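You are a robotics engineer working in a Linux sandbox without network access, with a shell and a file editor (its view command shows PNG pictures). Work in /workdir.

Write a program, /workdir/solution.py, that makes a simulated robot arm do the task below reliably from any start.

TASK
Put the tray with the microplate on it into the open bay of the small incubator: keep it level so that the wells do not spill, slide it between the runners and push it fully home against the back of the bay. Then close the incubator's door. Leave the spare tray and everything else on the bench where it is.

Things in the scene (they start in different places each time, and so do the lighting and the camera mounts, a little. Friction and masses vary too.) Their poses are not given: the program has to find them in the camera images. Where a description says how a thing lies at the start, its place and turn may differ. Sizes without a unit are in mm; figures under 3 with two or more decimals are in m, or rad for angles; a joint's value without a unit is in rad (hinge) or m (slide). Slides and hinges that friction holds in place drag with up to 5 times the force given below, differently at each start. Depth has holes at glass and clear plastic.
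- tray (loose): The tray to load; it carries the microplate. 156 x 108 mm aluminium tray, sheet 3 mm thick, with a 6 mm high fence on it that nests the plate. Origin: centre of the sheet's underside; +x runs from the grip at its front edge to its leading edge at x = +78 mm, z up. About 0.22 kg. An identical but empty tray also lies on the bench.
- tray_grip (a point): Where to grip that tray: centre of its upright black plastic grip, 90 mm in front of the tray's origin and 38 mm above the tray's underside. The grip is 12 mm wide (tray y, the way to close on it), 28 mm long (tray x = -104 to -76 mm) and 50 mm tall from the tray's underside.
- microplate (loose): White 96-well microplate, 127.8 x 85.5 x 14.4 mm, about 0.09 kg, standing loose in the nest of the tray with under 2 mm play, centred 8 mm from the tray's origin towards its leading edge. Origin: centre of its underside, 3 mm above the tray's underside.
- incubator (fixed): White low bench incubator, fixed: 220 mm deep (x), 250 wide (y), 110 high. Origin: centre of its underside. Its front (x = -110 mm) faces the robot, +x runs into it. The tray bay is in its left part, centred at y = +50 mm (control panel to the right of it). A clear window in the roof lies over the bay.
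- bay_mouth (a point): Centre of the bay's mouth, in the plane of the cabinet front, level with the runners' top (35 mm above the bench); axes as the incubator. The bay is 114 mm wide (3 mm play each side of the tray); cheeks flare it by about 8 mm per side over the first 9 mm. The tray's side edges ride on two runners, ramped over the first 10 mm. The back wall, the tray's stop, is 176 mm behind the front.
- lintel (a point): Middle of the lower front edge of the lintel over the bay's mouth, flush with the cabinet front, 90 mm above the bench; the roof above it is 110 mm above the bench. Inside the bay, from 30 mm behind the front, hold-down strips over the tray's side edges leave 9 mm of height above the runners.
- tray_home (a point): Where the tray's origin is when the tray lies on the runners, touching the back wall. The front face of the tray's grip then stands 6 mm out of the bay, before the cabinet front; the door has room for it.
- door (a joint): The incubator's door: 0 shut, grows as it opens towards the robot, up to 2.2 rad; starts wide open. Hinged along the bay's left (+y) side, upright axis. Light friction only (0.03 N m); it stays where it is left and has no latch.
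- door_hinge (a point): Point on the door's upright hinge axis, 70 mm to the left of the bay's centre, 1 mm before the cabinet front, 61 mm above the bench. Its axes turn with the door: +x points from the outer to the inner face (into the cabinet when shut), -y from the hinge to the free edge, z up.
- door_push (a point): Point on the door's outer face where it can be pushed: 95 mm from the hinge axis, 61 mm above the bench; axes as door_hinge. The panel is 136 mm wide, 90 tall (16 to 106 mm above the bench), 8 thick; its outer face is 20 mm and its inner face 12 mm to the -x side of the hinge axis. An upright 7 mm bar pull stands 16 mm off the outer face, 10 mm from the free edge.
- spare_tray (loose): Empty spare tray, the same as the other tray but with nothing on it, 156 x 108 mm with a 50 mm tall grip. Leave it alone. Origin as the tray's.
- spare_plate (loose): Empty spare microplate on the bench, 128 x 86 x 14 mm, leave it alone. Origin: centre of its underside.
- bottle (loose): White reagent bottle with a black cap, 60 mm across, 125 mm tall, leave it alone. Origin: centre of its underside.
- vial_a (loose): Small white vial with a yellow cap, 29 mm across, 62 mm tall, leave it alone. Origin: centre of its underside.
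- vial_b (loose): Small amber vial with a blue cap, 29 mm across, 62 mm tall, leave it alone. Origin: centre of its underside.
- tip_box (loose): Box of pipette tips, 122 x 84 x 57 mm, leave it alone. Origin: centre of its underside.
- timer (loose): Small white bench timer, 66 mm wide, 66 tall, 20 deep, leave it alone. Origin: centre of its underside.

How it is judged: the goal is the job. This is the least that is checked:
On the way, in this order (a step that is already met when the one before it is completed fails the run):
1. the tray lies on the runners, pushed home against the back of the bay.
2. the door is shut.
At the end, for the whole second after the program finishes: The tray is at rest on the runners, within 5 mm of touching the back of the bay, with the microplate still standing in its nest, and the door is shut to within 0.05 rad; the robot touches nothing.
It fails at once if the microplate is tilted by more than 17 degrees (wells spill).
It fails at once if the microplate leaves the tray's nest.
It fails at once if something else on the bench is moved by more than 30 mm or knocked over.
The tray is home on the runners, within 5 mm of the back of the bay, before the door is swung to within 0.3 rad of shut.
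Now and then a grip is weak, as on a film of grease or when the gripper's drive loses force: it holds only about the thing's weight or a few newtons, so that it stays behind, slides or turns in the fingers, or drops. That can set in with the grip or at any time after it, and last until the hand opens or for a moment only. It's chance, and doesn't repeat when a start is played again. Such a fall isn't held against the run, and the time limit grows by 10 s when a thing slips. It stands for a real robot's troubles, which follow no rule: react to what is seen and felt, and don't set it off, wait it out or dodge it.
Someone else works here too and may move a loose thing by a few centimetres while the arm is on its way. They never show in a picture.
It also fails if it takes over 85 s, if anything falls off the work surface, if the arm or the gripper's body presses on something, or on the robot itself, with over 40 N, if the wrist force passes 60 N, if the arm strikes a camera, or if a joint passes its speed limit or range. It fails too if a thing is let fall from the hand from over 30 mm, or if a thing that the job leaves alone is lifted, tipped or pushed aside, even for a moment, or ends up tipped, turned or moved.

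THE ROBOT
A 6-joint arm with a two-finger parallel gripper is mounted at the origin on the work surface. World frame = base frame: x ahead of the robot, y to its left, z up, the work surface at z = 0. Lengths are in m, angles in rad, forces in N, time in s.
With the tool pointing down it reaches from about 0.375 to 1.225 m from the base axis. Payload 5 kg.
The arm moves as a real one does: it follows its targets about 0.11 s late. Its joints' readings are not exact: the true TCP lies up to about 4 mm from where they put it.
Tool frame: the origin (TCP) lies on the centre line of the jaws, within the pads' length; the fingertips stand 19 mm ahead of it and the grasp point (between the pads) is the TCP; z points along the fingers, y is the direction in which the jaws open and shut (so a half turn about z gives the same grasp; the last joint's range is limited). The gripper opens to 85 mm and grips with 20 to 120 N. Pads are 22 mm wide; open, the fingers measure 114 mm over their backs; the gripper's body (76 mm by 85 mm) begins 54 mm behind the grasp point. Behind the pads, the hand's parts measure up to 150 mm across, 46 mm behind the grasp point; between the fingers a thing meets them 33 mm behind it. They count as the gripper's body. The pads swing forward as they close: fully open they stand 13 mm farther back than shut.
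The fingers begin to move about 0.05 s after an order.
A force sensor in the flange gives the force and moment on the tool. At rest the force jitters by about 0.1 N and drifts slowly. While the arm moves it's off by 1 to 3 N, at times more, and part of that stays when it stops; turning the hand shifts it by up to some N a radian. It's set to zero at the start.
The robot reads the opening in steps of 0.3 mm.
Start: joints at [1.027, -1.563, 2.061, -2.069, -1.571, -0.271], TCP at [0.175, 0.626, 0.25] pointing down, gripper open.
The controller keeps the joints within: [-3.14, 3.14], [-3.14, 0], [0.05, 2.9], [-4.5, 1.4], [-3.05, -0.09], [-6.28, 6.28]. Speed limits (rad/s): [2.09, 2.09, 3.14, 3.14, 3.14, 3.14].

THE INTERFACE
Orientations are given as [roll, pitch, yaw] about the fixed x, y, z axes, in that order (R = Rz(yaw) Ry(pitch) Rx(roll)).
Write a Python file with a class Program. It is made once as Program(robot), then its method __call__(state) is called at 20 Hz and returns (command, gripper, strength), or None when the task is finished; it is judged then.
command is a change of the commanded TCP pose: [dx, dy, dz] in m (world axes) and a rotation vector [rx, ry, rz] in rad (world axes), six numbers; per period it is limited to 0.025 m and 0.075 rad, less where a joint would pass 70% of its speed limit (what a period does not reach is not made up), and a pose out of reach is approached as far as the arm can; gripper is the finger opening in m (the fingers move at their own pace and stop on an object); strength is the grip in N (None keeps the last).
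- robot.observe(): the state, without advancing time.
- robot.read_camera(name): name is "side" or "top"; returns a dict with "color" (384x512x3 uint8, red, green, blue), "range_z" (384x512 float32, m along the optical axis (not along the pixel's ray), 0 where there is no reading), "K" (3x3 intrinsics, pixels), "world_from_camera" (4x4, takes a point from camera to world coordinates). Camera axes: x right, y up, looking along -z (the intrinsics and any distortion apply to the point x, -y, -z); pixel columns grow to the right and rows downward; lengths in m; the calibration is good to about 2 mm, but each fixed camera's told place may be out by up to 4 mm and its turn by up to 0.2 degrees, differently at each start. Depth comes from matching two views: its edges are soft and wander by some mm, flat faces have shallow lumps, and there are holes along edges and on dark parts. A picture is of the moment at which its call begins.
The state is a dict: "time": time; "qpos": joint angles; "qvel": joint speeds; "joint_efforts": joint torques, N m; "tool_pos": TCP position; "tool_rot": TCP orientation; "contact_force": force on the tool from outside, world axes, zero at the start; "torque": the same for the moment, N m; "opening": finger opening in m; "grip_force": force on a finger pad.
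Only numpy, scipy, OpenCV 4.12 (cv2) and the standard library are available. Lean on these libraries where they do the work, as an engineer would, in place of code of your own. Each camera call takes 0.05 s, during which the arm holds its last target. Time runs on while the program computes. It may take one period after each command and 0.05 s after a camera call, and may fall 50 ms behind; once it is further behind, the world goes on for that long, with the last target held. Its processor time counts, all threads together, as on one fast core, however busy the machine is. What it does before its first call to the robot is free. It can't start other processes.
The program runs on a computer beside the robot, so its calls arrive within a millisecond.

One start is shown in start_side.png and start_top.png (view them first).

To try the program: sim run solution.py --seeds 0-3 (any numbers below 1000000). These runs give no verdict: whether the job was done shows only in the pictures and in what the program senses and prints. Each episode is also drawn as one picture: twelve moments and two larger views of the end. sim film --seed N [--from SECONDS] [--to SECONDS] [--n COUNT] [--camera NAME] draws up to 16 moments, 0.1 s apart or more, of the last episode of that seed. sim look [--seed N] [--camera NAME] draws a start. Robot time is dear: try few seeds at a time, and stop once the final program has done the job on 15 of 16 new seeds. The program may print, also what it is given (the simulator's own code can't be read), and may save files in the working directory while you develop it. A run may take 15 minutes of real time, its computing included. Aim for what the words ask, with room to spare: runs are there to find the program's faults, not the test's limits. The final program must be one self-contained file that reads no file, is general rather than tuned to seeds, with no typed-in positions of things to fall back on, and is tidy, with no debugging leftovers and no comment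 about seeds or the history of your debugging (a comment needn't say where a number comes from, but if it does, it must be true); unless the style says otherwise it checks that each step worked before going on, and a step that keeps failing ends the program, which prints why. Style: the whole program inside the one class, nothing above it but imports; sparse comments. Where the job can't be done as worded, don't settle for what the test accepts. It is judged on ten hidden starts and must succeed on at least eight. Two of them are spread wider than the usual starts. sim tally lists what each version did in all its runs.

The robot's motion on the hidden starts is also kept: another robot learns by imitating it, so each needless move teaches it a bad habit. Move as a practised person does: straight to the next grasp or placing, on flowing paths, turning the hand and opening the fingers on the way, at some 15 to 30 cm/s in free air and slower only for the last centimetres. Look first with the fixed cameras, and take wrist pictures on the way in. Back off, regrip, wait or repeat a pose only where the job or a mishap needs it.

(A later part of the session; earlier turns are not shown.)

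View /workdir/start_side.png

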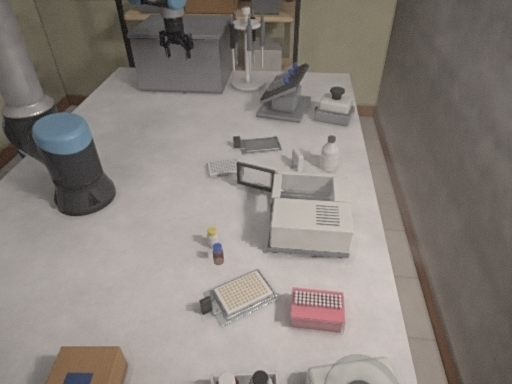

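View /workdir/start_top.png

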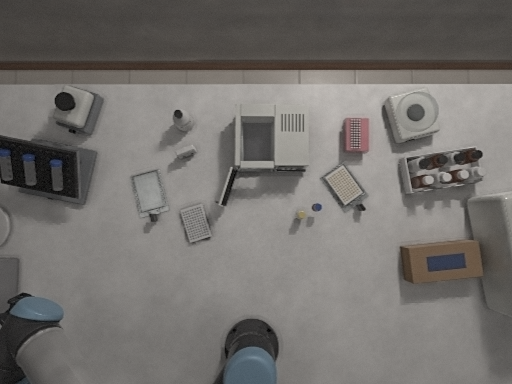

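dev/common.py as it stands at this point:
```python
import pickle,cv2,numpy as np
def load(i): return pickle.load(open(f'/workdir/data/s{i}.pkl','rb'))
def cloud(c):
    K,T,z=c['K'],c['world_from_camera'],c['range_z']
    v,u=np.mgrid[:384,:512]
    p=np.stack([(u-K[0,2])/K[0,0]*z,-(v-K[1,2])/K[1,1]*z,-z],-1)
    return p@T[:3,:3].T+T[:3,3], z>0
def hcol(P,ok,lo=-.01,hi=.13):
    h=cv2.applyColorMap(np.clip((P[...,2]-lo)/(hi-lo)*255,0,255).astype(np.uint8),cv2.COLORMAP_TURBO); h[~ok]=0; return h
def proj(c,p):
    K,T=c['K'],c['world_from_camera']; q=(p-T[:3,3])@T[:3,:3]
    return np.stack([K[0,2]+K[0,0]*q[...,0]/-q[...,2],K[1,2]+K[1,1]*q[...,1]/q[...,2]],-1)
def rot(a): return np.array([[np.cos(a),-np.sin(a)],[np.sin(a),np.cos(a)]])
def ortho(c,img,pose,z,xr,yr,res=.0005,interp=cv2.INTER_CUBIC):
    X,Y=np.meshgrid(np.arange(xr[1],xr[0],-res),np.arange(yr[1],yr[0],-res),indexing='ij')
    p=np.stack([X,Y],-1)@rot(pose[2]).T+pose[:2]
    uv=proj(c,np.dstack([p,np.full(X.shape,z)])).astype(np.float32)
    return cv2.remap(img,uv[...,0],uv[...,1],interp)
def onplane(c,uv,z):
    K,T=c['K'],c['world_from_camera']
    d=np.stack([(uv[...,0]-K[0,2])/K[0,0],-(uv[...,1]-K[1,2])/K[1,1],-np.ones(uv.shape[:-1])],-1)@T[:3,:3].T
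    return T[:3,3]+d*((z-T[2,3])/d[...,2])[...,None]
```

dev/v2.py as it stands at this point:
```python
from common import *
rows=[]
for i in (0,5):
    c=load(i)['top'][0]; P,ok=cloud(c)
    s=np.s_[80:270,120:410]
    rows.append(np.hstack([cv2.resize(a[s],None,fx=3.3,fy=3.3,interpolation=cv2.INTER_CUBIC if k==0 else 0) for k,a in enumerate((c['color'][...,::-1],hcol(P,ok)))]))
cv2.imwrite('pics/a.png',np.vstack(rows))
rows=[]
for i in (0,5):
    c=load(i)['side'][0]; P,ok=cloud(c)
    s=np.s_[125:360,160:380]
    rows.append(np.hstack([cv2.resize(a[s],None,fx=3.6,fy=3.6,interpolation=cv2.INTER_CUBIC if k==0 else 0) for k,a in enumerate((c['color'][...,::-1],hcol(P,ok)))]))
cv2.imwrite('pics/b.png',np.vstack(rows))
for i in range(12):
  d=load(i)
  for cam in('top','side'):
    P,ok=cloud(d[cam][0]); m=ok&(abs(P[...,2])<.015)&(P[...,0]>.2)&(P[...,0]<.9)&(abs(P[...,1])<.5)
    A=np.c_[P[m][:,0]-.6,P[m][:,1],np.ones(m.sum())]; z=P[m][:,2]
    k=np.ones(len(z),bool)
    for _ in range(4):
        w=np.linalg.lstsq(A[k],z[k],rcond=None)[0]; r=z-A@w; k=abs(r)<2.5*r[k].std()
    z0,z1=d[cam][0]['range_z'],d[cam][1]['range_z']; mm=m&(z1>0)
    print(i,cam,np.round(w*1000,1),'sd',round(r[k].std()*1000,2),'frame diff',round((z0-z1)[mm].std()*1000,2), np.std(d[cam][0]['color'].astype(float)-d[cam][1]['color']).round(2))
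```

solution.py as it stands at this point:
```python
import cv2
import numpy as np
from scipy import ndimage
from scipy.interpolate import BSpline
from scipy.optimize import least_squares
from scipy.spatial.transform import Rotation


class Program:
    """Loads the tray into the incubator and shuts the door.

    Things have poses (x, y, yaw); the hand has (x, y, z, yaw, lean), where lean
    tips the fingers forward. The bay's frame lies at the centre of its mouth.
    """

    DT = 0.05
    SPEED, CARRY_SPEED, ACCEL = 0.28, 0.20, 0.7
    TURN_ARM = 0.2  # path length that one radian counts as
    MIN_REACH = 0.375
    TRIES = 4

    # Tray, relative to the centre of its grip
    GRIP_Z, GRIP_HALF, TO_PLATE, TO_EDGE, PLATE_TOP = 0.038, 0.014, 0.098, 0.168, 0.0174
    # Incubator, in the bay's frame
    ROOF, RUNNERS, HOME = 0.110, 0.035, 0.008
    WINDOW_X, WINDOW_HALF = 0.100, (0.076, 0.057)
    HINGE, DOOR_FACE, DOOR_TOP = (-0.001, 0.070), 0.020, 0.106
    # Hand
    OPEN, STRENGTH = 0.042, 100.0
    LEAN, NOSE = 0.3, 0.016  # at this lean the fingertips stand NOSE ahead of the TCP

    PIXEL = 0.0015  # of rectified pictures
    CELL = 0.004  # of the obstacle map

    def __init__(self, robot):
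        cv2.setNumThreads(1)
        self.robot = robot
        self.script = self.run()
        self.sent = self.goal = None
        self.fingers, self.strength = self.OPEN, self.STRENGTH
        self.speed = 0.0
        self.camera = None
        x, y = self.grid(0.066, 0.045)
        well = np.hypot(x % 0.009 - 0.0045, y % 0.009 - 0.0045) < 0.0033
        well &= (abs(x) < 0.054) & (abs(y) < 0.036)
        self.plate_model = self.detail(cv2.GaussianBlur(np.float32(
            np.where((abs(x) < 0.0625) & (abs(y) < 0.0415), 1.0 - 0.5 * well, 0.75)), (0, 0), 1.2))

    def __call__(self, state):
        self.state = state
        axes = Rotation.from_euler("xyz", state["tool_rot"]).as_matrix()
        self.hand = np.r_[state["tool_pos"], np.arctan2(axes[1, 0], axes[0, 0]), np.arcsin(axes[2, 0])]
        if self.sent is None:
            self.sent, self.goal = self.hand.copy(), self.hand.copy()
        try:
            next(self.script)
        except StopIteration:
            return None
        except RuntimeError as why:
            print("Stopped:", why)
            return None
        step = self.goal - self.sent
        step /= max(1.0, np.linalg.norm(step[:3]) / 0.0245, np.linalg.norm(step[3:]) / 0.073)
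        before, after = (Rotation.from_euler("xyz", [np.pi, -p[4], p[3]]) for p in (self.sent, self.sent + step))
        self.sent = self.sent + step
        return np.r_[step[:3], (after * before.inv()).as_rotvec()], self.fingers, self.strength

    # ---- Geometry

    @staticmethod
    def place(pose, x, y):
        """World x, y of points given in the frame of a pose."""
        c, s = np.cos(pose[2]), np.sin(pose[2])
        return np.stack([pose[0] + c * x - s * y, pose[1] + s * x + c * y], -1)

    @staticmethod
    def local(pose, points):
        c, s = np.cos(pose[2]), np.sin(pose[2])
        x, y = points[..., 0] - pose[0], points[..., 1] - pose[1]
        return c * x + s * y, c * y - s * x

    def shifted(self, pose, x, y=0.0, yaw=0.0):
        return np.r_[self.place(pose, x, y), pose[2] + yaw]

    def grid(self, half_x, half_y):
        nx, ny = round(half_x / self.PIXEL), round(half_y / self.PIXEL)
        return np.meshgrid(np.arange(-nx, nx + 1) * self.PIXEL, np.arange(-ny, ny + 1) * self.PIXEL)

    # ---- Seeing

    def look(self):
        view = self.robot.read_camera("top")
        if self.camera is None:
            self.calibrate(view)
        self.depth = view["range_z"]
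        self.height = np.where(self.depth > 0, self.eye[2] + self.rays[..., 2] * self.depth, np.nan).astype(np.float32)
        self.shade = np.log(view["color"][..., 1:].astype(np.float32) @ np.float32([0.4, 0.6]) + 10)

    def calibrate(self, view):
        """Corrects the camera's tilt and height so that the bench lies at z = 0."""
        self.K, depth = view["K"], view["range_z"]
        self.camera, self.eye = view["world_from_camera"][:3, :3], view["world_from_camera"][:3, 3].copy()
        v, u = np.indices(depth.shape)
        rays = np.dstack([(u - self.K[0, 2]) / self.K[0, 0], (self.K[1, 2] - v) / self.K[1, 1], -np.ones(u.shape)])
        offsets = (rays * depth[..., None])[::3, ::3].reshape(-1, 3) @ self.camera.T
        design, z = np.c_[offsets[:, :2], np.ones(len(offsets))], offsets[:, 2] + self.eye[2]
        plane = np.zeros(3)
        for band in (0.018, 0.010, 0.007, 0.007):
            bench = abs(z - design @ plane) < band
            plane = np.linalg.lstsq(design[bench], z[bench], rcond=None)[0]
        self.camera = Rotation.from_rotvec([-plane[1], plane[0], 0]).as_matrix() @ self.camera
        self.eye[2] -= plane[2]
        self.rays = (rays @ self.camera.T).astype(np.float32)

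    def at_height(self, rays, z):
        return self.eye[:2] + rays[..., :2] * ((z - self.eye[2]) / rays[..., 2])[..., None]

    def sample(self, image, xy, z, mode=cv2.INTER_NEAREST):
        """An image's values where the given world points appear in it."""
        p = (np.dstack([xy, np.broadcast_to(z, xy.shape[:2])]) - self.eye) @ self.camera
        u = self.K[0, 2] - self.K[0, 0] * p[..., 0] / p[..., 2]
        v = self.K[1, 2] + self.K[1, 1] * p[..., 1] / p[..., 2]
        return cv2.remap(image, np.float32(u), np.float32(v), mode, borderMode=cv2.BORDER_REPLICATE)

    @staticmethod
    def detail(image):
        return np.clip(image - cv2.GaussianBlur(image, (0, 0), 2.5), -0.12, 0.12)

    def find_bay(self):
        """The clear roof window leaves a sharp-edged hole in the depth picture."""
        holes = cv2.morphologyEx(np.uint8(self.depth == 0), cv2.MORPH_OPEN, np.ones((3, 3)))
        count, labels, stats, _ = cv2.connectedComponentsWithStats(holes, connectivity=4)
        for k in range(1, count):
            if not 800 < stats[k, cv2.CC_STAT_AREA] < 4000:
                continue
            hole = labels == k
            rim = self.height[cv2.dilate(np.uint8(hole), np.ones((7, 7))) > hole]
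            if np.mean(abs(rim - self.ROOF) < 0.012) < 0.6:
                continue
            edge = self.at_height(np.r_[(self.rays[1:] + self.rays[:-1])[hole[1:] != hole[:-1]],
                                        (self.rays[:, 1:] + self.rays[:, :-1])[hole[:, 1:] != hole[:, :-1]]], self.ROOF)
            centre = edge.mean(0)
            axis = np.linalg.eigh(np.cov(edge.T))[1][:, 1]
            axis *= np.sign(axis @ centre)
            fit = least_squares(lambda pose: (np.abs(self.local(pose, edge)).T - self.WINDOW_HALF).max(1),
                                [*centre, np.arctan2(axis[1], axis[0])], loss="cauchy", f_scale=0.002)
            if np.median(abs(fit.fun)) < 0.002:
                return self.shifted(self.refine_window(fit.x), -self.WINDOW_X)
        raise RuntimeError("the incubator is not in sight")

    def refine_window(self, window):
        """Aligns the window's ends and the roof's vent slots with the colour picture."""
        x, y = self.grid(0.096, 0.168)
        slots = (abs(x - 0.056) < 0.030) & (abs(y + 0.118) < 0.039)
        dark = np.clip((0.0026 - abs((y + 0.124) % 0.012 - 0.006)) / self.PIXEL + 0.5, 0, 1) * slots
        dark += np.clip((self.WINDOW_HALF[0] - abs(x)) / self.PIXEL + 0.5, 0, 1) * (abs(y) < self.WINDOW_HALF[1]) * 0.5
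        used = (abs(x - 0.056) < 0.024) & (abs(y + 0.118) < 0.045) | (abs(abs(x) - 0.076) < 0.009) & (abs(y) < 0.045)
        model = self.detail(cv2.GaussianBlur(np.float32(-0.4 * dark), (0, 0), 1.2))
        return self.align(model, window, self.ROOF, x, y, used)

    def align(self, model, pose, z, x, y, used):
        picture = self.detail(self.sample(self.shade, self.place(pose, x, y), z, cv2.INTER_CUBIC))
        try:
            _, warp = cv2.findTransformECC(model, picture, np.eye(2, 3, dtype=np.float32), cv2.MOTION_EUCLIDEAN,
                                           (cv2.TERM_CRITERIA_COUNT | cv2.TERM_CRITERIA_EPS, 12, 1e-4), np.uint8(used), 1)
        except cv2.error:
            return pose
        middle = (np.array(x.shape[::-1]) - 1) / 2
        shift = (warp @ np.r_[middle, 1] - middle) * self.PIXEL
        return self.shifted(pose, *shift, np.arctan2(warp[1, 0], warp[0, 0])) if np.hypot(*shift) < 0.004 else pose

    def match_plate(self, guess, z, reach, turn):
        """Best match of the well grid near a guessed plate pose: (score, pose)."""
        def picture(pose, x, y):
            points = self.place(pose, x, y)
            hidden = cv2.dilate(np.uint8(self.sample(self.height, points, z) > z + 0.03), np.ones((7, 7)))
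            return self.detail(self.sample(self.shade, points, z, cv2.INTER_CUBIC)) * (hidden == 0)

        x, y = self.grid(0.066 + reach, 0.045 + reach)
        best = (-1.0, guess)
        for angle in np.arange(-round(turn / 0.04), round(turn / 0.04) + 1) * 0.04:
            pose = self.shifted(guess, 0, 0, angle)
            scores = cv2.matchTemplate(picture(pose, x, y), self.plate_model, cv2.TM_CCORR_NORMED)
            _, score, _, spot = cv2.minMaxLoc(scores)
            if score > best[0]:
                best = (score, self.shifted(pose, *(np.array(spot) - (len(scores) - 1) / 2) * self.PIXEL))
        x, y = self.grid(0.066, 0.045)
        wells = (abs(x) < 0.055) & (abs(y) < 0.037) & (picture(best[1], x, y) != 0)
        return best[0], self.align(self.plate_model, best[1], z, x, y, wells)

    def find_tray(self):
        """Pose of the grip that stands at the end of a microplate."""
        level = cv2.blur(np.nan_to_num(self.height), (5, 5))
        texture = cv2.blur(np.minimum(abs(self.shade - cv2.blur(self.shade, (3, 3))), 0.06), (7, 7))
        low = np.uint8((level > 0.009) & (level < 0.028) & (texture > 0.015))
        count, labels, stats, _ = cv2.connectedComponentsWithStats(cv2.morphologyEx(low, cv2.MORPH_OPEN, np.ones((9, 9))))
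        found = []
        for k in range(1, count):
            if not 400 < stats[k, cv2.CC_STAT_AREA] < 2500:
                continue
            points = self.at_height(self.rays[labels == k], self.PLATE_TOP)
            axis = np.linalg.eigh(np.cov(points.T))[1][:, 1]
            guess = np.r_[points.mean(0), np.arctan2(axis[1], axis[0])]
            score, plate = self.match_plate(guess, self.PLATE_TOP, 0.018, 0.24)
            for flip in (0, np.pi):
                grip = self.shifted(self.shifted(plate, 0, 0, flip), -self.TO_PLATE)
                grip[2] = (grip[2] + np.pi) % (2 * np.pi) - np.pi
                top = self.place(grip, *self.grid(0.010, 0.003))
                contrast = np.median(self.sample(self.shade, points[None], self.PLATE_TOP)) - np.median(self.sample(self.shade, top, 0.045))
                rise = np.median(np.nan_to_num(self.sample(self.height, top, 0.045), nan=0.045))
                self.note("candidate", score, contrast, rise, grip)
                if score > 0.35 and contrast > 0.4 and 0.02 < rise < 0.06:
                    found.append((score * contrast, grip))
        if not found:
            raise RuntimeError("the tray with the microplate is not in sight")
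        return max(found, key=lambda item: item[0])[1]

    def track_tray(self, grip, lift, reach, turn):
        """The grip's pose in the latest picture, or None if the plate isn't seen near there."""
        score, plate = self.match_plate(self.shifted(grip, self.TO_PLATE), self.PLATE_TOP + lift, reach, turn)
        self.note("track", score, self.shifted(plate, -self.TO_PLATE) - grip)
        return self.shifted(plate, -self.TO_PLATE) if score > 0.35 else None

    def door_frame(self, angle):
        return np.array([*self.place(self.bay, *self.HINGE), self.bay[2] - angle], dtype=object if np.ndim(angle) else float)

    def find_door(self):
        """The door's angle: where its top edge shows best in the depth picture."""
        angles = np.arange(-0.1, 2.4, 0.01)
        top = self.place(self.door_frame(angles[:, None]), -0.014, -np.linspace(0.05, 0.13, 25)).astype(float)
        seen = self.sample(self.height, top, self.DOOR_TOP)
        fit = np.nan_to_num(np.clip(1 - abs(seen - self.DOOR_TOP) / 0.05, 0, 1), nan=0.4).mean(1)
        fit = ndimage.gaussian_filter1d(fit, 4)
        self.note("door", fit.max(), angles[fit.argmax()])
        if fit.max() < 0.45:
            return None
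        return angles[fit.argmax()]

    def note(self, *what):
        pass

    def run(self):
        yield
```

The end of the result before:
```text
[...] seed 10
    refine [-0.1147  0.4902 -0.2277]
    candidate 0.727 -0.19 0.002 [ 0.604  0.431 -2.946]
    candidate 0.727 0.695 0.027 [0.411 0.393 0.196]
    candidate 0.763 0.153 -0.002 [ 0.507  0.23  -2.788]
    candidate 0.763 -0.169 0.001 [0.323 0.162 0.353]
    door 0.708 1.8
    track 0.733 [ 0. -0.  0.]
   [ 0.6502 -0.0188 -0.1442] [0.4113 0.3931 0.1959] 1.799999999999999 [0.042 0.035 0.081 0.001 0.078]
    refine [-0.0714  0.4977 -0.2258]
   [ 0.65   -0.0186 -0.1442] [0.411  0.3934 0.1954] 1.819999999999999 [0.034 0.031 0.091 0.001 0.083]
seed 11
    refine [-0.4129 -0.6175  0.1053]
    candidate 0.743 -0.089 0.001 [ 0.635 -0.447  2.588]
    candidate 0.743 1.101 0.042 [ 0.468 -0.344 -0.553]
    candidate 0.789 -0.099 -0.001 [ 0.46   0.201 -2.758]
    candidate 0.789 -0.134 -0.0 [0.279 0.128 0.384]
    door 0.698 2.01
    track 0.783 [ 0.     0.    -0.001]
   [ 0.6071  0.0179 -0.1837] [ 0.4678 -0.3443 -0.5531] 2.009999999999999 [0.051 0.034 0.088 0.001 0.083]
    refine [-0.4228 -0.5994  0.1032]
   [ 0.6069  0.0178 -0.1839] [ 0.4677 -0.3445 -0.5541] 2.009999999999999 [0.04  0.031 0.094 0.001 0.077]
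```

```bash
cd /workdir; python3 - <<'E'
s=open('solution.py').read()
s=s[:s.index("    def note(self")]
s+='''    def note(self, *what):
        pass

    # ---- Planning

    def update_scene(self):
        """Keeps the last height seen in each pixel, leaving out the arm."""
        height = cv2.medianBlur(np.nan_to_num(self.height), 3)
        arm = cv2.dilate(np.uint8(height > 0.15), np.ones((13, 13))) > 0
        if self.scene is None:
            self.scene = np.zeros_like(height)
        self.scene[~arm] = height[~arm]

    def clearance_map(self, above, ignore):
        """Function giving the distance from world points to things taller than a height."""
        tall = self.scene > above
        points = self.at_height(self.rays[tall], self.scene[tall])
        cells = np.round((points[~ignore(points)] + 1.0) / self.CELL).astype(int)
        free = np.ones((round(2.0 / self.CELL),) * 2, np.uint8)
        free[tuple(np.clip(cells, 0, len(free) - 1).T)] = 0
        field = cv2.distanceTransform(free, cv2.DIST_L2, 5) * self.CELL

        def distance(xy):
            at = np.float32((xy.reshape(-1, xy.shape[-2], 2) + 1.0) / self.CELL)
            return cv2.remap(field, at[..., 1], at[..., 0], cv2.INTER_LINEAR).reshape(xy.shape[:-1])
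        return distance

    def plan_carry(self, start, end):
        """Grip poses and height of a clear way to the bay.

        The way stays low where it can, so that a tray that slips cannot tip far.
        """
        def own(points):
            x, y = self.local(start, points)
            return (x > -0.03) & (x < self.TO_EDGE) & (abs(y) < np.where(x < 0.03, 0.045, 0.05))

        outline = np.array([(x, y) for x in np.linspace(0.012, self.TO_EDGE, 7) for y in (-0.054, 0.054)]
                           + [(x, y) for x in (0.06, 0.115, self.TO_EDGE) for y in (-0.02, 0.02)]
                           + [(-0.02, -0.025), (-0.02, 0.025)], np.float32)
        along = np.linspace(0, 1, 28)
        blend = self.spline(np.eye(5), along)
        straight = np.linspace(start, end, 5)
        random = np.random.default_rng(0)
        for lift, above in ((0.028, 0.028), (0.085, 0.072), (0.145, 0.135)):
            distance = self.clearance_map(above, own)

            def gap(poses):
                return distance(self.place(np.float32(np.moveaxis(poses, -1, 0))[..., None], *outline.T)).min(-1)

            ends = gap(np.array([start, end])) - 0.003
            wanted = np.minimum(0.028, np.minimum(ends[0] + 0.1 * along, ends[1] + 0.1 * (1 - along)))
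            reach = min(self.MIN_REACH, np.hypot(*start[:2]), np.hypot(*end[:2]))

            def rate(controls):
                poses = blend @ controls
                short = np.maximum(wanted - gap(poses), 0) + np.maximum(reach - np.hypot(poses[..., 0], poses[..., 1]), 0)
                steps = np.diff(poses, axis=1) * (1, 1, 0.13)
                effort = np.sqrt((steps ** 2).sum((1, 2)) * len(along)) + 3 * np.linalg.norm(np.diff(steps, axis=1), axis=2).sum(1)
                return effort + 8 * short.sum(1), short.max(1)

            pool = straight + random.normal(size=(400, 5, 3)) * np.outer([0, 1, 1, 1, 0], [0.07, 0.07, 0.4])
            swing = random.uniform(0, 1, (400, 1, 1)) * np.array([0, 1, 1, 1, 0])[:, None]
            pool += swing * [*(-0.2 * straight[2, :2]), 1.8 * np.sign(self.local(end, start)[1]) * -1]
            pool[0] = straight
            for _ in range(22):
                cost, short = rate(pool)
                order = np.argsort(cost)[:24]
                elite, best, miss = pool[order], cost[order[0]], short[order[0]]
                mix = random.normal(size=(100, len(elite))) * 1.25 / np.sqrt(len(elite))
                pool = np.r_[elite, elite[:8].mean(0) + np.tensordot(mix, elite - elite.mean(0), 1)]
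                if _ % 8 == 7:
                    yield
            self.note("plan", lift, best, miss, ends)
            if miss < 0.006:
                return self.spline(elite[0], np.linspace(0, 1, 300)), lift
        raise RuntimeError("there is no clear way to the bay")

    @staticmethod
    def spline(controls, at):
        degree = min(3, len(controls) - 1)
        knots = np.r_[np.zeros(degree), np.linspace(0, 1, len(controls) - degree + 1), np.ones(degree)]
        return BSpline(knots, np.array(controls, float), degree)(at)

    def run(self):
        yield
'''
s=s.replace("self.camera = None\n","self.camera = self.scene = None\n")
open('solution.py','w').write(s)
E
cat > dev/t2.py <<'E'
import sys,time; sys.path.insert(0,'/workdir')
from common import *
from solution import Program
np.set_printoptions(precision=4,suppress=True)
class R:
    def __init__(s,d,k,cam='top'): s.d=d;s.k=k;s.cam=cam
    def read_camera(s,n): return s.d[s.cam][s.k]
tiles=[]
for i in range(12):
    d=load(i); print('seed',i)
    p=Program(R(d,0)); p.look(); p.bay=p.find_bay(); g=p.find_tray(); p.update_scene()
    p.note=lambda *a:print('   ',*[np.round(x,3) if not isinstance(x,str) else x for x in a])
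    t0=time.process_time(); G=p.plan_carry(g,p.shifted(p.bay,-.193))
    try:
        while 1: next(G)
    except StopIteration as e: path,lift=e.value
    print('   t',time.process_time()-t0, 'len',np.linalg.norm(np.diff(path[:,:2],axis=0),axis=1).sum(),'yaw',path[:,2].min(),path[:,2].max())
    c=d['top'][0]; im=cv2.resize(c['color'][...,::-1],None,fx=2,fy=2)
    for q in list(path[::30])+[path[-1]]:
        o=p.place(q,np.array([0,.012,.012,.168,.168,.012,.012]),np.array([0,0,.054,.054,-.054,-.054,0]))
        cv2.polylines(im,[np.int32(proj(c,np.c_[o,np.full(7,.04)])*2)],False,(0,0,255) if lift>.03 else (0,160,0))
    tiles.append(im[170:620,200:840])
cv2.imwrite('pics/a.png',np.vstack([np.hstack(tiles[i*3:i*3+3]) for i in range(4)]))
E
OMP_NUM_THREADS=1 OPENBLAS_NUM_THREADS=1 python3 dev/t2.py
```

View /workdir/pics/a.png

```text
seed 0
    plan 0.028 0.629 0.0 [0.063 0.022]
   t 0.11918479300000007 len 0.43693250379179693 yaw -0.6821874295518132 0.07540643706016548
seed 1
    plan 0.028 0.967 0.0 [0.043 0.022]
   t 0.11897022300000026 len 0.5149080323646138 yaw -1.3287894117829373 0.18067266315641295
seed 2
    plan 0.028 0.501 0.0 [0.047 0.021]
   t 0.11353851000000015 len 0.393137910140558 yaw -0.8432031041867625 -0.16454578041559206
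seed 3
    plan 0.028 0.782 0.0 [0.047 0.022]
   t 0.11054082900000006 len 0.4234806096050018 yaw -1.3283309422438423 0.03006779892692113
seed 4
    plan 0.028 0.587 0.0 [0.027 0.023]
   t 0.13285610100000023 len 0.41560483607198806 yaw -0.35221991439130573 -0.04615432778883284
seed 5
    plan 0.028 1.435 0.028 [0.067 0.019]
    plan 0.085 0.411 0.0 [0.123 0.019]
   t 0.2479875800000002 len 0.3936013153872821 yaw -0.47828527083778205 -0.09035534933795
seed 6
    plan 0.028 1.305 0.017 [0.052 0.021]
    plan 0.085 0.294 0.0 [0.095 0.023]
   t 0.22849560999999952 len 0.2885664420643729 yaw -0.12138609181842597 -0.046117680399469806
seed 7
    plan 0.028 0.431 0.0 [0.126 0.022]
   t 0.1214458340000002 len 0.32289751280939777 yaw -0.4269906589901474 0.3462515809464657
seed 8
    plan 0.028 1.12 0.0 [0.05  0.025]
   t 0.11565330099999915 len 0.5547280922786351 yaw -0.19678879271669025 1.6473100006663535
seed 9
    plan 0.028 1.324 0.026 [0.068 0.022]
    plan 0.085 0.398 0.0 [0.07  0.022]
   t 0.18455969100000047 len 0.39054177968671533 yaw 0.10748024065981987 0.21072787904235724
seed 10
    plan 0.028 0.563 0.0 [0.085 0.021]
   t 0.08390638799999994 len 0.4319822288186681 yaw -0.6319560186191593 0.1959377151550766
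seed 11
    plan 0.028 1.494 0.028 [0.039 0.017]
    plan 0.085 0.475 0.0 [0.1   0.021]
   t 0.23040495200000066 len 0.42214780933062884 yaw -0.5531011592431803 -0.18366254908743632
```

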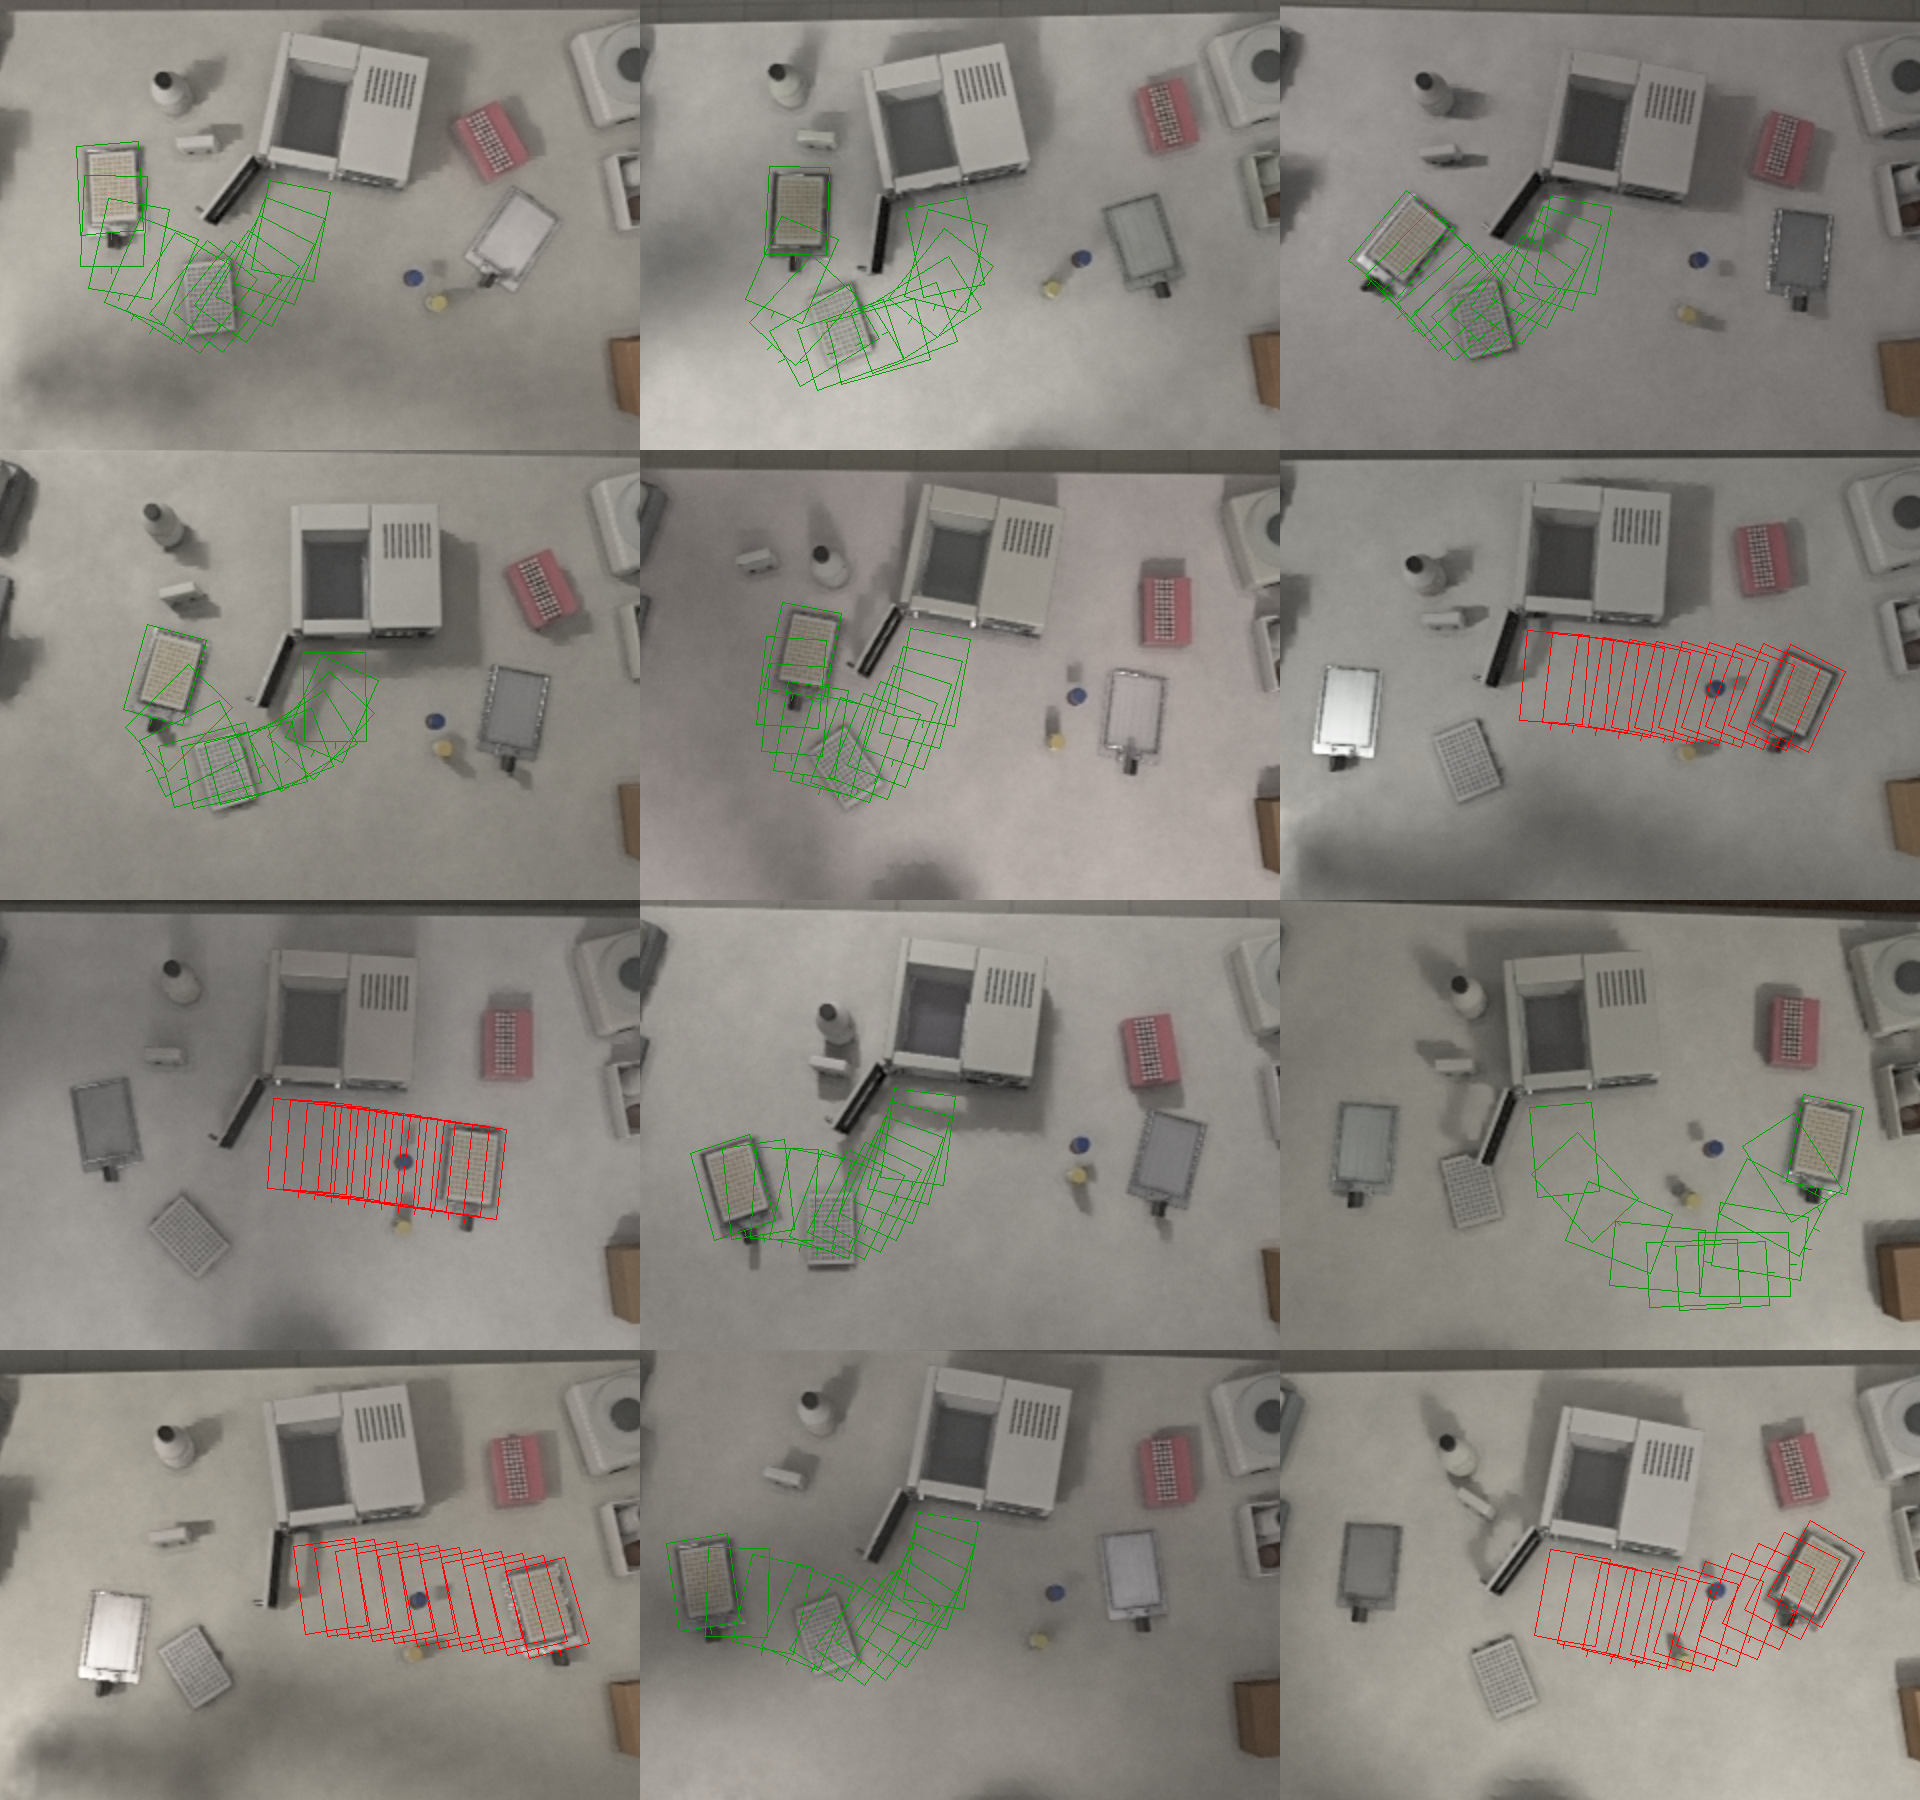

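```bash
cd /workdir; python3 - <<'E'
s=open('solution.py').read()
a=s.index("    def plan_carry(self"); 
s=s[:a]+'''    def plan_carry(self, start, end):
        """Grip poses along a clear way to the bay, and how high to hold the tray at each.

        The way stays low where it can, so that a tray that slips cannot tip far.
        """
        def own(points):
            x, y = self.local(start, points)
            return (x > -0.035) & (x < self.TO_EDGE) & (abs(y) < 0.05)

        outline = np.array([(x, y) for x in np.linspace(0.012, self.TO_EDGE, 7) for y in (-0.054, 0.054)]
                           + [(x, y) for x in (0.06, 0.115, self.TO_EDGE) for y in (-0.02, 0.02)]
                           + [(-0.02, -0.025), (-0.02, 0.025)], np.float32)
        reach = min(self.MIN_REACH, np.hypot(*start[:2]), np.hypot(*end[:2]))

        def crowding(distance, poses):
            gap = distance(self.place(np.float32(np.moveaxis(poses, -1, 0))[..., None], *outline.T)).min(-1)
            along = np.linspace(0, 1, gap.shape[-1])
            wanted = np.minimum(gap[..., :1] + 0.1 * along, gap[..., -1:] + 0.1 * (1 - along)) - 0.003
            return np.maximum(np.minimum(wanted, 0.028) - gap, 0)

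        blend = self.spline(np.eye(5), 28)
        straight = np.linspace(start, end, 5)
        inner = np.array([0, 1, 1, 1, 0])[:, None]
        swing = inner * [*(-0.2 * straight[2, :2]), -1.5 * np.sign(self.local(end, start)[1])]
        random = np.random.default_rng(0)
        levels = [(lift, self.clearance_map(above, own)) for lift, above in self.LEVELS]
        for lift, distance in levels:
            pool = straight + inner * random.normal(size=(400, 5, 3)) * (0.07, 0.07, 0.4) + random.random((400, 1, 1)) * swing
            pool[0] = straight
            for generation in range(24):
                poses = blend @ pool
                short = crowding(distance, poses) + np.maximum(reach - np.hypot(poses[..., 0], poses[..., 1]), 0)
                steps = np.diff(poses, axis=1) * (1, 1, 0.13)
                effort = np.sqrt((steps ** 2).sum((1, 2)) * len(blend)) + 3 * np.linalg.norm(np.diff(steps, axis=1), axis=2).sum(1)
                order = np.argsort(effort + 8 * short.sum(1))[:24]
                elite = pool[order]
                mix = random.normal(size=(100, len(elite))) * 1.25 / np.sqrt(len(elite))
                pool = np.r_[elite, elite[:8].mean(0) + np.tensordot(mix, elite - elite.mean(0), 1)]
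                if generation % 8 == 7:
                    yield
            self.note("plan", lift, effort[order[0]], short[order[0]].max())
            if short[order[0]].max() < 0.006 and (effort[order[0]] < 1.05 or lift > levels[0][0]):
                break
        else:
            raise RuntimeError("there is no clear way to the bay")

        way = self.spline(elite[0], 600)
        way = np.r_[np.linspace(way[0], way[1], 30)[:-1], way[1:]]
        s = np.r_[0, np.cumsum(np.linalg.norm(np.diff(way, axis=0) * (1, 1, self.TO_EDGE), axis=1))]
        low = levels[0][0]
        rise = np.sqrt(1 - np.clip(1 - s / 0.03, 0, 1) ** 2)
        height = low * rise + (self.ENTRY - low) * self.ease(1 - (s[-1] - s) / 0.15)
        blocked = s[crowding(levels[0][1], way) > 0.003]
        if lift > low and len(blocked):
            up = np.sqrt(1 - np.clip(1 - s / max(blocked[0], 0.01), 0, 1) ** 2)
            down = self.ease((s[-1] - s) / max(s[-1] - blocked[-1], 0.01))
            height = np.maximum(height, lift * up * down + height * (1 - down))
        return way, height

    @staticmethod
    def spline(controls, count=200):
        degree = min(3, len(controls) - 1)
        knots = np.r_[np.zeros(degree), np.linspace(0, 1, len(controls) - degree + 1), np.ones(degree)]
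        return BSpline(knots, np.array(controls, float), degree)(np.linspace(0, 1, count))

    @staticmethod
    def ease(t):
        t = np.clip(t, 0, 1)
        return t * t * (3 - 2 * t)

    # ---- Moving

    def glide(self, path, limit, end_speed=0.0):
        """Moves the goal along a path of hand poses; yields the length still to go."""
        steps = np.diff(path, axis=0) * (1, 1, 1, self.TURN_ARM, self.TURN_ARM)
        lengths = np.linalg.norm(steps, axis=1) + 1e-9
        s = np.r_[0, np.cumsum(lengths)]
        bend = np.linalg.norm(np.diff(steps / lengths[:, None], axis=0), axis=1) / lengths[1:]
        cap = np.minimum(limit, np.r_[np.inf, np.maximum(np.sqrt(self.ACCEL / (bend + 1e-6)), 0.04), end_speed])
        cap = np.sqrt(np.minimum.accumulate((cap ** 2 + 2 * self.ACCEL * s)[::-1])[::-1] - 2 * self.ACCEL * s + 1e-12)
        done = 0.0
        while done < s[-1]:
            for _ in range(10 if self.looked else 5):
                self.speed = min(self.speed + self.ACCEL * self.DT / 5, max(np.interp(done, s, cap), 0.01))
                done += self.speed * self.DT / 5
            self.goal = np.array([np.interp(done, s, column) for column in path.T])
            yield max(s[-1] - done, 0.0)
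        self.speed = min(self.speed, end_speed)

    def move(self, *poses, speed=SPEED):
        yield from self.glide(self.spline([self.goal, *poses]), speed)

    def wait(self, seconds):
        self.speed = 0.0
        for _ in range(round(seconds / self.DT)):
            yield

    def load(self):
        """Force and moment on the hand, along the bay's axes turned to the hand's heading."""
        turn = Rotation.from_euler("z", -self.hand[3])
        return np.r_[turn.apply(self.state["contact_force"]), turn.apply(self.state["torque"])]

    def at_bay(self, x, y, z, lean=0.0):
        """Hand pose in the bay's frame."""
        return np.r_[self.place(self.bay, x, y), z, self.bay[2], lean] + self.bias

    def bay_x(self):
        return self.local(self.bay, self.hand - self.bias)[0]

    def press(self, path, speed, force):
        """Follows a path until the fingers meet resistance; tells whether they did."""
        free = self.load()[0]
        for _ in self.glide(path, speed):
            if free - self.load()[0] > force:
                self.goal, self.speed = self.hand.copy(), 0.0
                return True
            yield
            if self.speed > 0.03:
                free += 0.2 * (self.load()[0] - free)
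        return False

    # ---- The job

    def reach_for(self, grip):
        """Brings the open fingers around the grip, following the tray if it is moved."""
        end = np.r_[grip[:2], self.GRIP_Z, grip[2], 0.0]
        over = end + (0, 0, 0.17 - self.GRIP_Z, 0, 0)
        middle = (self.goal + over) / 2
        middle[:2] *= max(1.0, 0.5 / np.hypot(*middle[:2]))
        near = over + (middle - over) * min(0.5, 0.09 / np.linalg.norm((middle - over)[:2]))
        path = self.spline([self.goal, middle, near, over, (over + end) / 2, end])
        self.fingers = self.OPEN
        looks, shift, moved = [0.30, 0.13], np.zeros(5), np.zeros(5)
        for left in self.glide(path, np.interp(path[:, 2], [0.05, 0.12], [0.10, self.SPEED])):
            shift += (moved - shift) * 0.45
            self.goal += shift
            yield
            if looks and left < looks[0]:
                looks.pop(0)
                self.look()
                seen = self.track_tray(grip, 0.0)
                if seen is not None:
                    grip, moved = seen, np.r_[seen[:2], self.GRIP_Z, seen[2], 0.0] - end
        self.goal = end + moved
        yield from self.wait(0.1)
        self.look()
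        self.track_tray(grip, 0.0)
        return grip

    def run(self):
        self.look()
        self.bay = self.find_bay()
        grip = self.find_tray()
        self.update_scene()
        door = self.find_door()
        self.note("start", self.bay, grip, door)
        yield
        grip = yield from self.reach_for(grip)
        self.note("phase", "close")
        self.update_scene()
        self.fingers = 0.0
        entry = self.shifted(self.bay, -self.TO_EDGE - 0.025)
        way, height = yield from self.plan_carry(grip, entry)
        for _ in range(20):
            if self.state["grip_force"] > 20:
                break
            yield
        yield from self.wait(0.1)
        self.note("phase", "carry")
        path = np.c_[way[:, :2], height + self.GRIP_Z, way[:, 2], np.zeros(len(way))]
        yield from self.glide(path, self.CARRY_SPEED)
        yield from self.wait(0.2)
        self.note("phase", "align")
        self.look()
        seen = self.track_tray(self.hand[[0, 1, 3]], self.hand[2] - self.GRIP_Z)
        self.bias[:2] = self.hand[:2] - seen[:2]
        self.note("bias", self.bias * 1000, self.hand[3] - seen[2])
        z = self.GRIP_Z + self.ENTRY
        path = self.spline([self.goal, self.at_bay(-0.183, 0, z), self.at_bay(-0.175, 0, z), self.at_bay(-0.165, 0, z), self.at_bay(-0.045, 0, z)])
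        free = self.load()
        self.note("phase", "insert")
        for _ in self.glide(path, np.interp(self.local(self.bay, path)[0], [-0.135, -0.12], [0.04, 0.10])):
            if np.linalg.norm((self.load() - free)[:3]) > 12:
                raise RuntimeError("jam")
            yield
        yield from self.wait(0.15)
        self.look()
        self.track_tray(self.hand[[0, 1, 3]], self.hand[2] - self.GRIP_Z)
        self.note("phase", "release")
        self.fingers = 0.028
        yield from self.wait(0.25)
        yield from self.move(self.at_bay(-0.085, 0, 0.072, self.LEAN))
        self.fingers, self.strength = 0.0, 40.0
        yield from self.wait(0.3)
        self.note("phase", "push")
        home = self.HOME - self.GRIP_HALF - self.NOSE
        path = np.linspace(self.goal, self.at_bay(home + 0.008, 0, 0.072, self.LEAN), 100)
        hit = yield from self.press(path, np.where(np.arange(100) < 80, 0.08, 0.012), 6.0)
        self.note("home", hit, self.bay_x() - home)
        self.note("phase", "to door")

        def arc(angle):
            spot = self.place(self.door_frame(angle), -self.DOOR_FACE - self.NOSE, -0.09)
            return np.r_[spot, 0.100, self.bay[2], self.LEAN] + self.bias
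        up = np.array([0, 0, 0.055, 0, 0])
        behind = arc(door + 0.3)
        yield from self.move(self.at_bay(-0.045, 0, 0.075, self.LEAN), self.at_bay(-0.05, 0, 0.15, self.LEAN), behind + up, behind + up * 0.5, behind)
        self.look()
        self.track_tray(self.shifted(self.bay, self.HOME), self.RUNNERS)
        self.note("phase", "door")
        angles = np.linspace(door + 0.3, -0.08, 150)
        hit = yield from self.press(np.array([arc(a) for a in angles]), np.where(angles > 0.09, 0.15, 0.012), 6.0)
        self.note("shut", hit, self.bay_x() + 0.001 + self.DOOR_FACE + self.NOSE)
        yield from self.move(self.at_bay(-0.07, -0.02, 0.11, self.LEAN), self.at_bay(-0.08, -0.02, 0.15, self.LEAN))
        yield from self.wait(0.1)
        self.look()
        self.find_door()
        self.track_tray(self.shifted(self.bay, self.HOME), self.RUNNERS)
'''
s=s.replace('''    PIXEL =''','''    # Carrying heights of the tray, each with the height of the things it has to go around
    LEVELS = ((0.028, 0.028), (0.082, 0.072), (0.145, 0.135))
    ENTRY = RUNNERS + 0.002

    PIXEL =''')
s=s.replace("        self.speed = 0.0\n        self.camera","        self.speed = 0.0\n        self.bias = np.zeros(5)  # the arm's coordinates less the camera's\n        self.camera")
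s=s.replace("        self.state = state\n","        self.state, self.looked = state, False\n")
s=s.replace('''        view = self.robot.read_camera("top")
''','''        view, self.looked = self.robot.read_camera("top"), True
''')
a=s.index("    def track_tray"); b=s.index("    def door_frame")
s=s[:a]+'''    def track_tray(self, grip, lift):
        """The grip's pose in the latest picture, or None if the plate isn't seen near there."""
        for turn, needed in ((0.0, 0.55), (0.4, 0.35)):
            score, plate = self.match_plate(self.shifted(grip, self.TO_PLATE), self.PLATE_TOP + lift, 0.05, turn)
            self.note("track", score, (self.shifted(plate, -self.TO_PLATE) - grip) * [1000, 1000, 57.3])
            if score > needed:
                return self.shifted(plate, -self.TO_PLATE)
        return None

'''+s[b:]
open('solution.py','w').write(s)
E
mkdir -p logs; cat > dev/wrap.py <<'E'
import numpy as np, pickle, time
ns={}
exec(open('/workdir/solution.py').read(),ns)
np.set_printoptions(precision=4,suppress=True)
class Rec:
    def __init__(s,r,o): s.r=r; s.o=o
    def observe(s): return s.r.observe()
    def read_camera(s,n):
        v=s.r.read_camera(n); s.o.pics.append((s.o.state['time'],n,v)); return v
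class Program(ns['Program']):
    def __init__(s,robot):
        s.pics=[];s.log=[];s.notes=[]
        super().__init__(Rec(robot,s))
    def note(s,*a):
        s.notes.append((s.state['time'],a))
        if a[0]!='candidate': print('%.2f'%s.state['time'],*[np.round(x,4) if not isinstance(x,(str,bool,type(None))) else x for x in a])
    def __call__(s,st):
        r=None
        try:
            r=super().__call__(st)
            return r
        finally:
            s.log.append(dict(st,hand=s.hand.copy(),sent=s.sent.copy(),fingers=s.fingers,load=s.load()))
            if r is None:
                k='%.5f'%s.pics[0][2]['world_from_camera'][0,3]
                print('KEY',k)
                pickle.dump(dict(log=s.log,pics=s.pics,notes=s.notes,bay=s.bay),open('/workdir/logs/%s.pkl'%k,'wb'))
E
cat > dev/go.sh <<'E'
cd /workdir; (cat ${2:-dev/wrap.py}; echo "# $(md5sum < solution.py)") > dev/run.py
sim run dev/run.py --seeds $1 | tee dev/o.txt; cat dev/o.txt >> dev/all.txt
python3 - <<'F'
import re,os
for b in re.split(r'(?m)^(?=seed \d+:)',open('/workdir/dev/o.txt').read()):
    m=re.match(r'seed (\d+):.*?KEY (\S+)',b,re.S)
    if m: os.rename(f'/workdir/logs/{m[2]}.pkl',f'/workdir/logs/s{m[1]}.pkl')
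F
E
bash dev/go.sh 0
```

```text
seed 0: ran (17.3 s)
  peaks (forces smoothed over 0.04 s; joint_speed as a share of its limit): {'wrist_N': 21.11, 'joint_speed': 0.39}
  printed:
    0.00 door 0.8151 1.96
    0.00 start [ 0.6391 -0.004  -0.1962] [0.5249 0.3231 0.0754] 1.96
    1.55 track 0.7267 [ 0.0057  0.0404 -0.0023]
    2.15 track 0.7252 [-0.0311 -0.0071 -0.0052]
    3.10 track 0.6424 [-0.0112  0.1533 -0.0381]
    3.10 phase close
    3.30 plan 0.028 0.741 0.0
    3.55 phase carry
    6.75 phase align
    6.75 track 0.6178 [-1.7266 -1.2276 -0.2207]
    6.75 bias [1.7266 1.2276 0.     0.     0.    ] 0.0039
    6.75 phase insert
    9.50 track 0.3042 [17.0699 -6.4511  0.    ]
    9.50 track 0.3042 [17.0699 -6.4511  0.    ]
    9.50 phase release
    10.75 phase push
    11.80 home True -0.0042
    11.80 phase to door
    13.25 track 0.671 [-0.7555 -1.5111 -0.3753]
    13.25 phase door
    15.25 shut True -0.004
    15.95 door 0.9068 0.01
    15.95 track 0.6834 [-0.6076 -1.3646 -0.4102]
    KEY 0.43493
seed 0 drawn, picture: /workdir/pics/film_13_0.png
1 run
```

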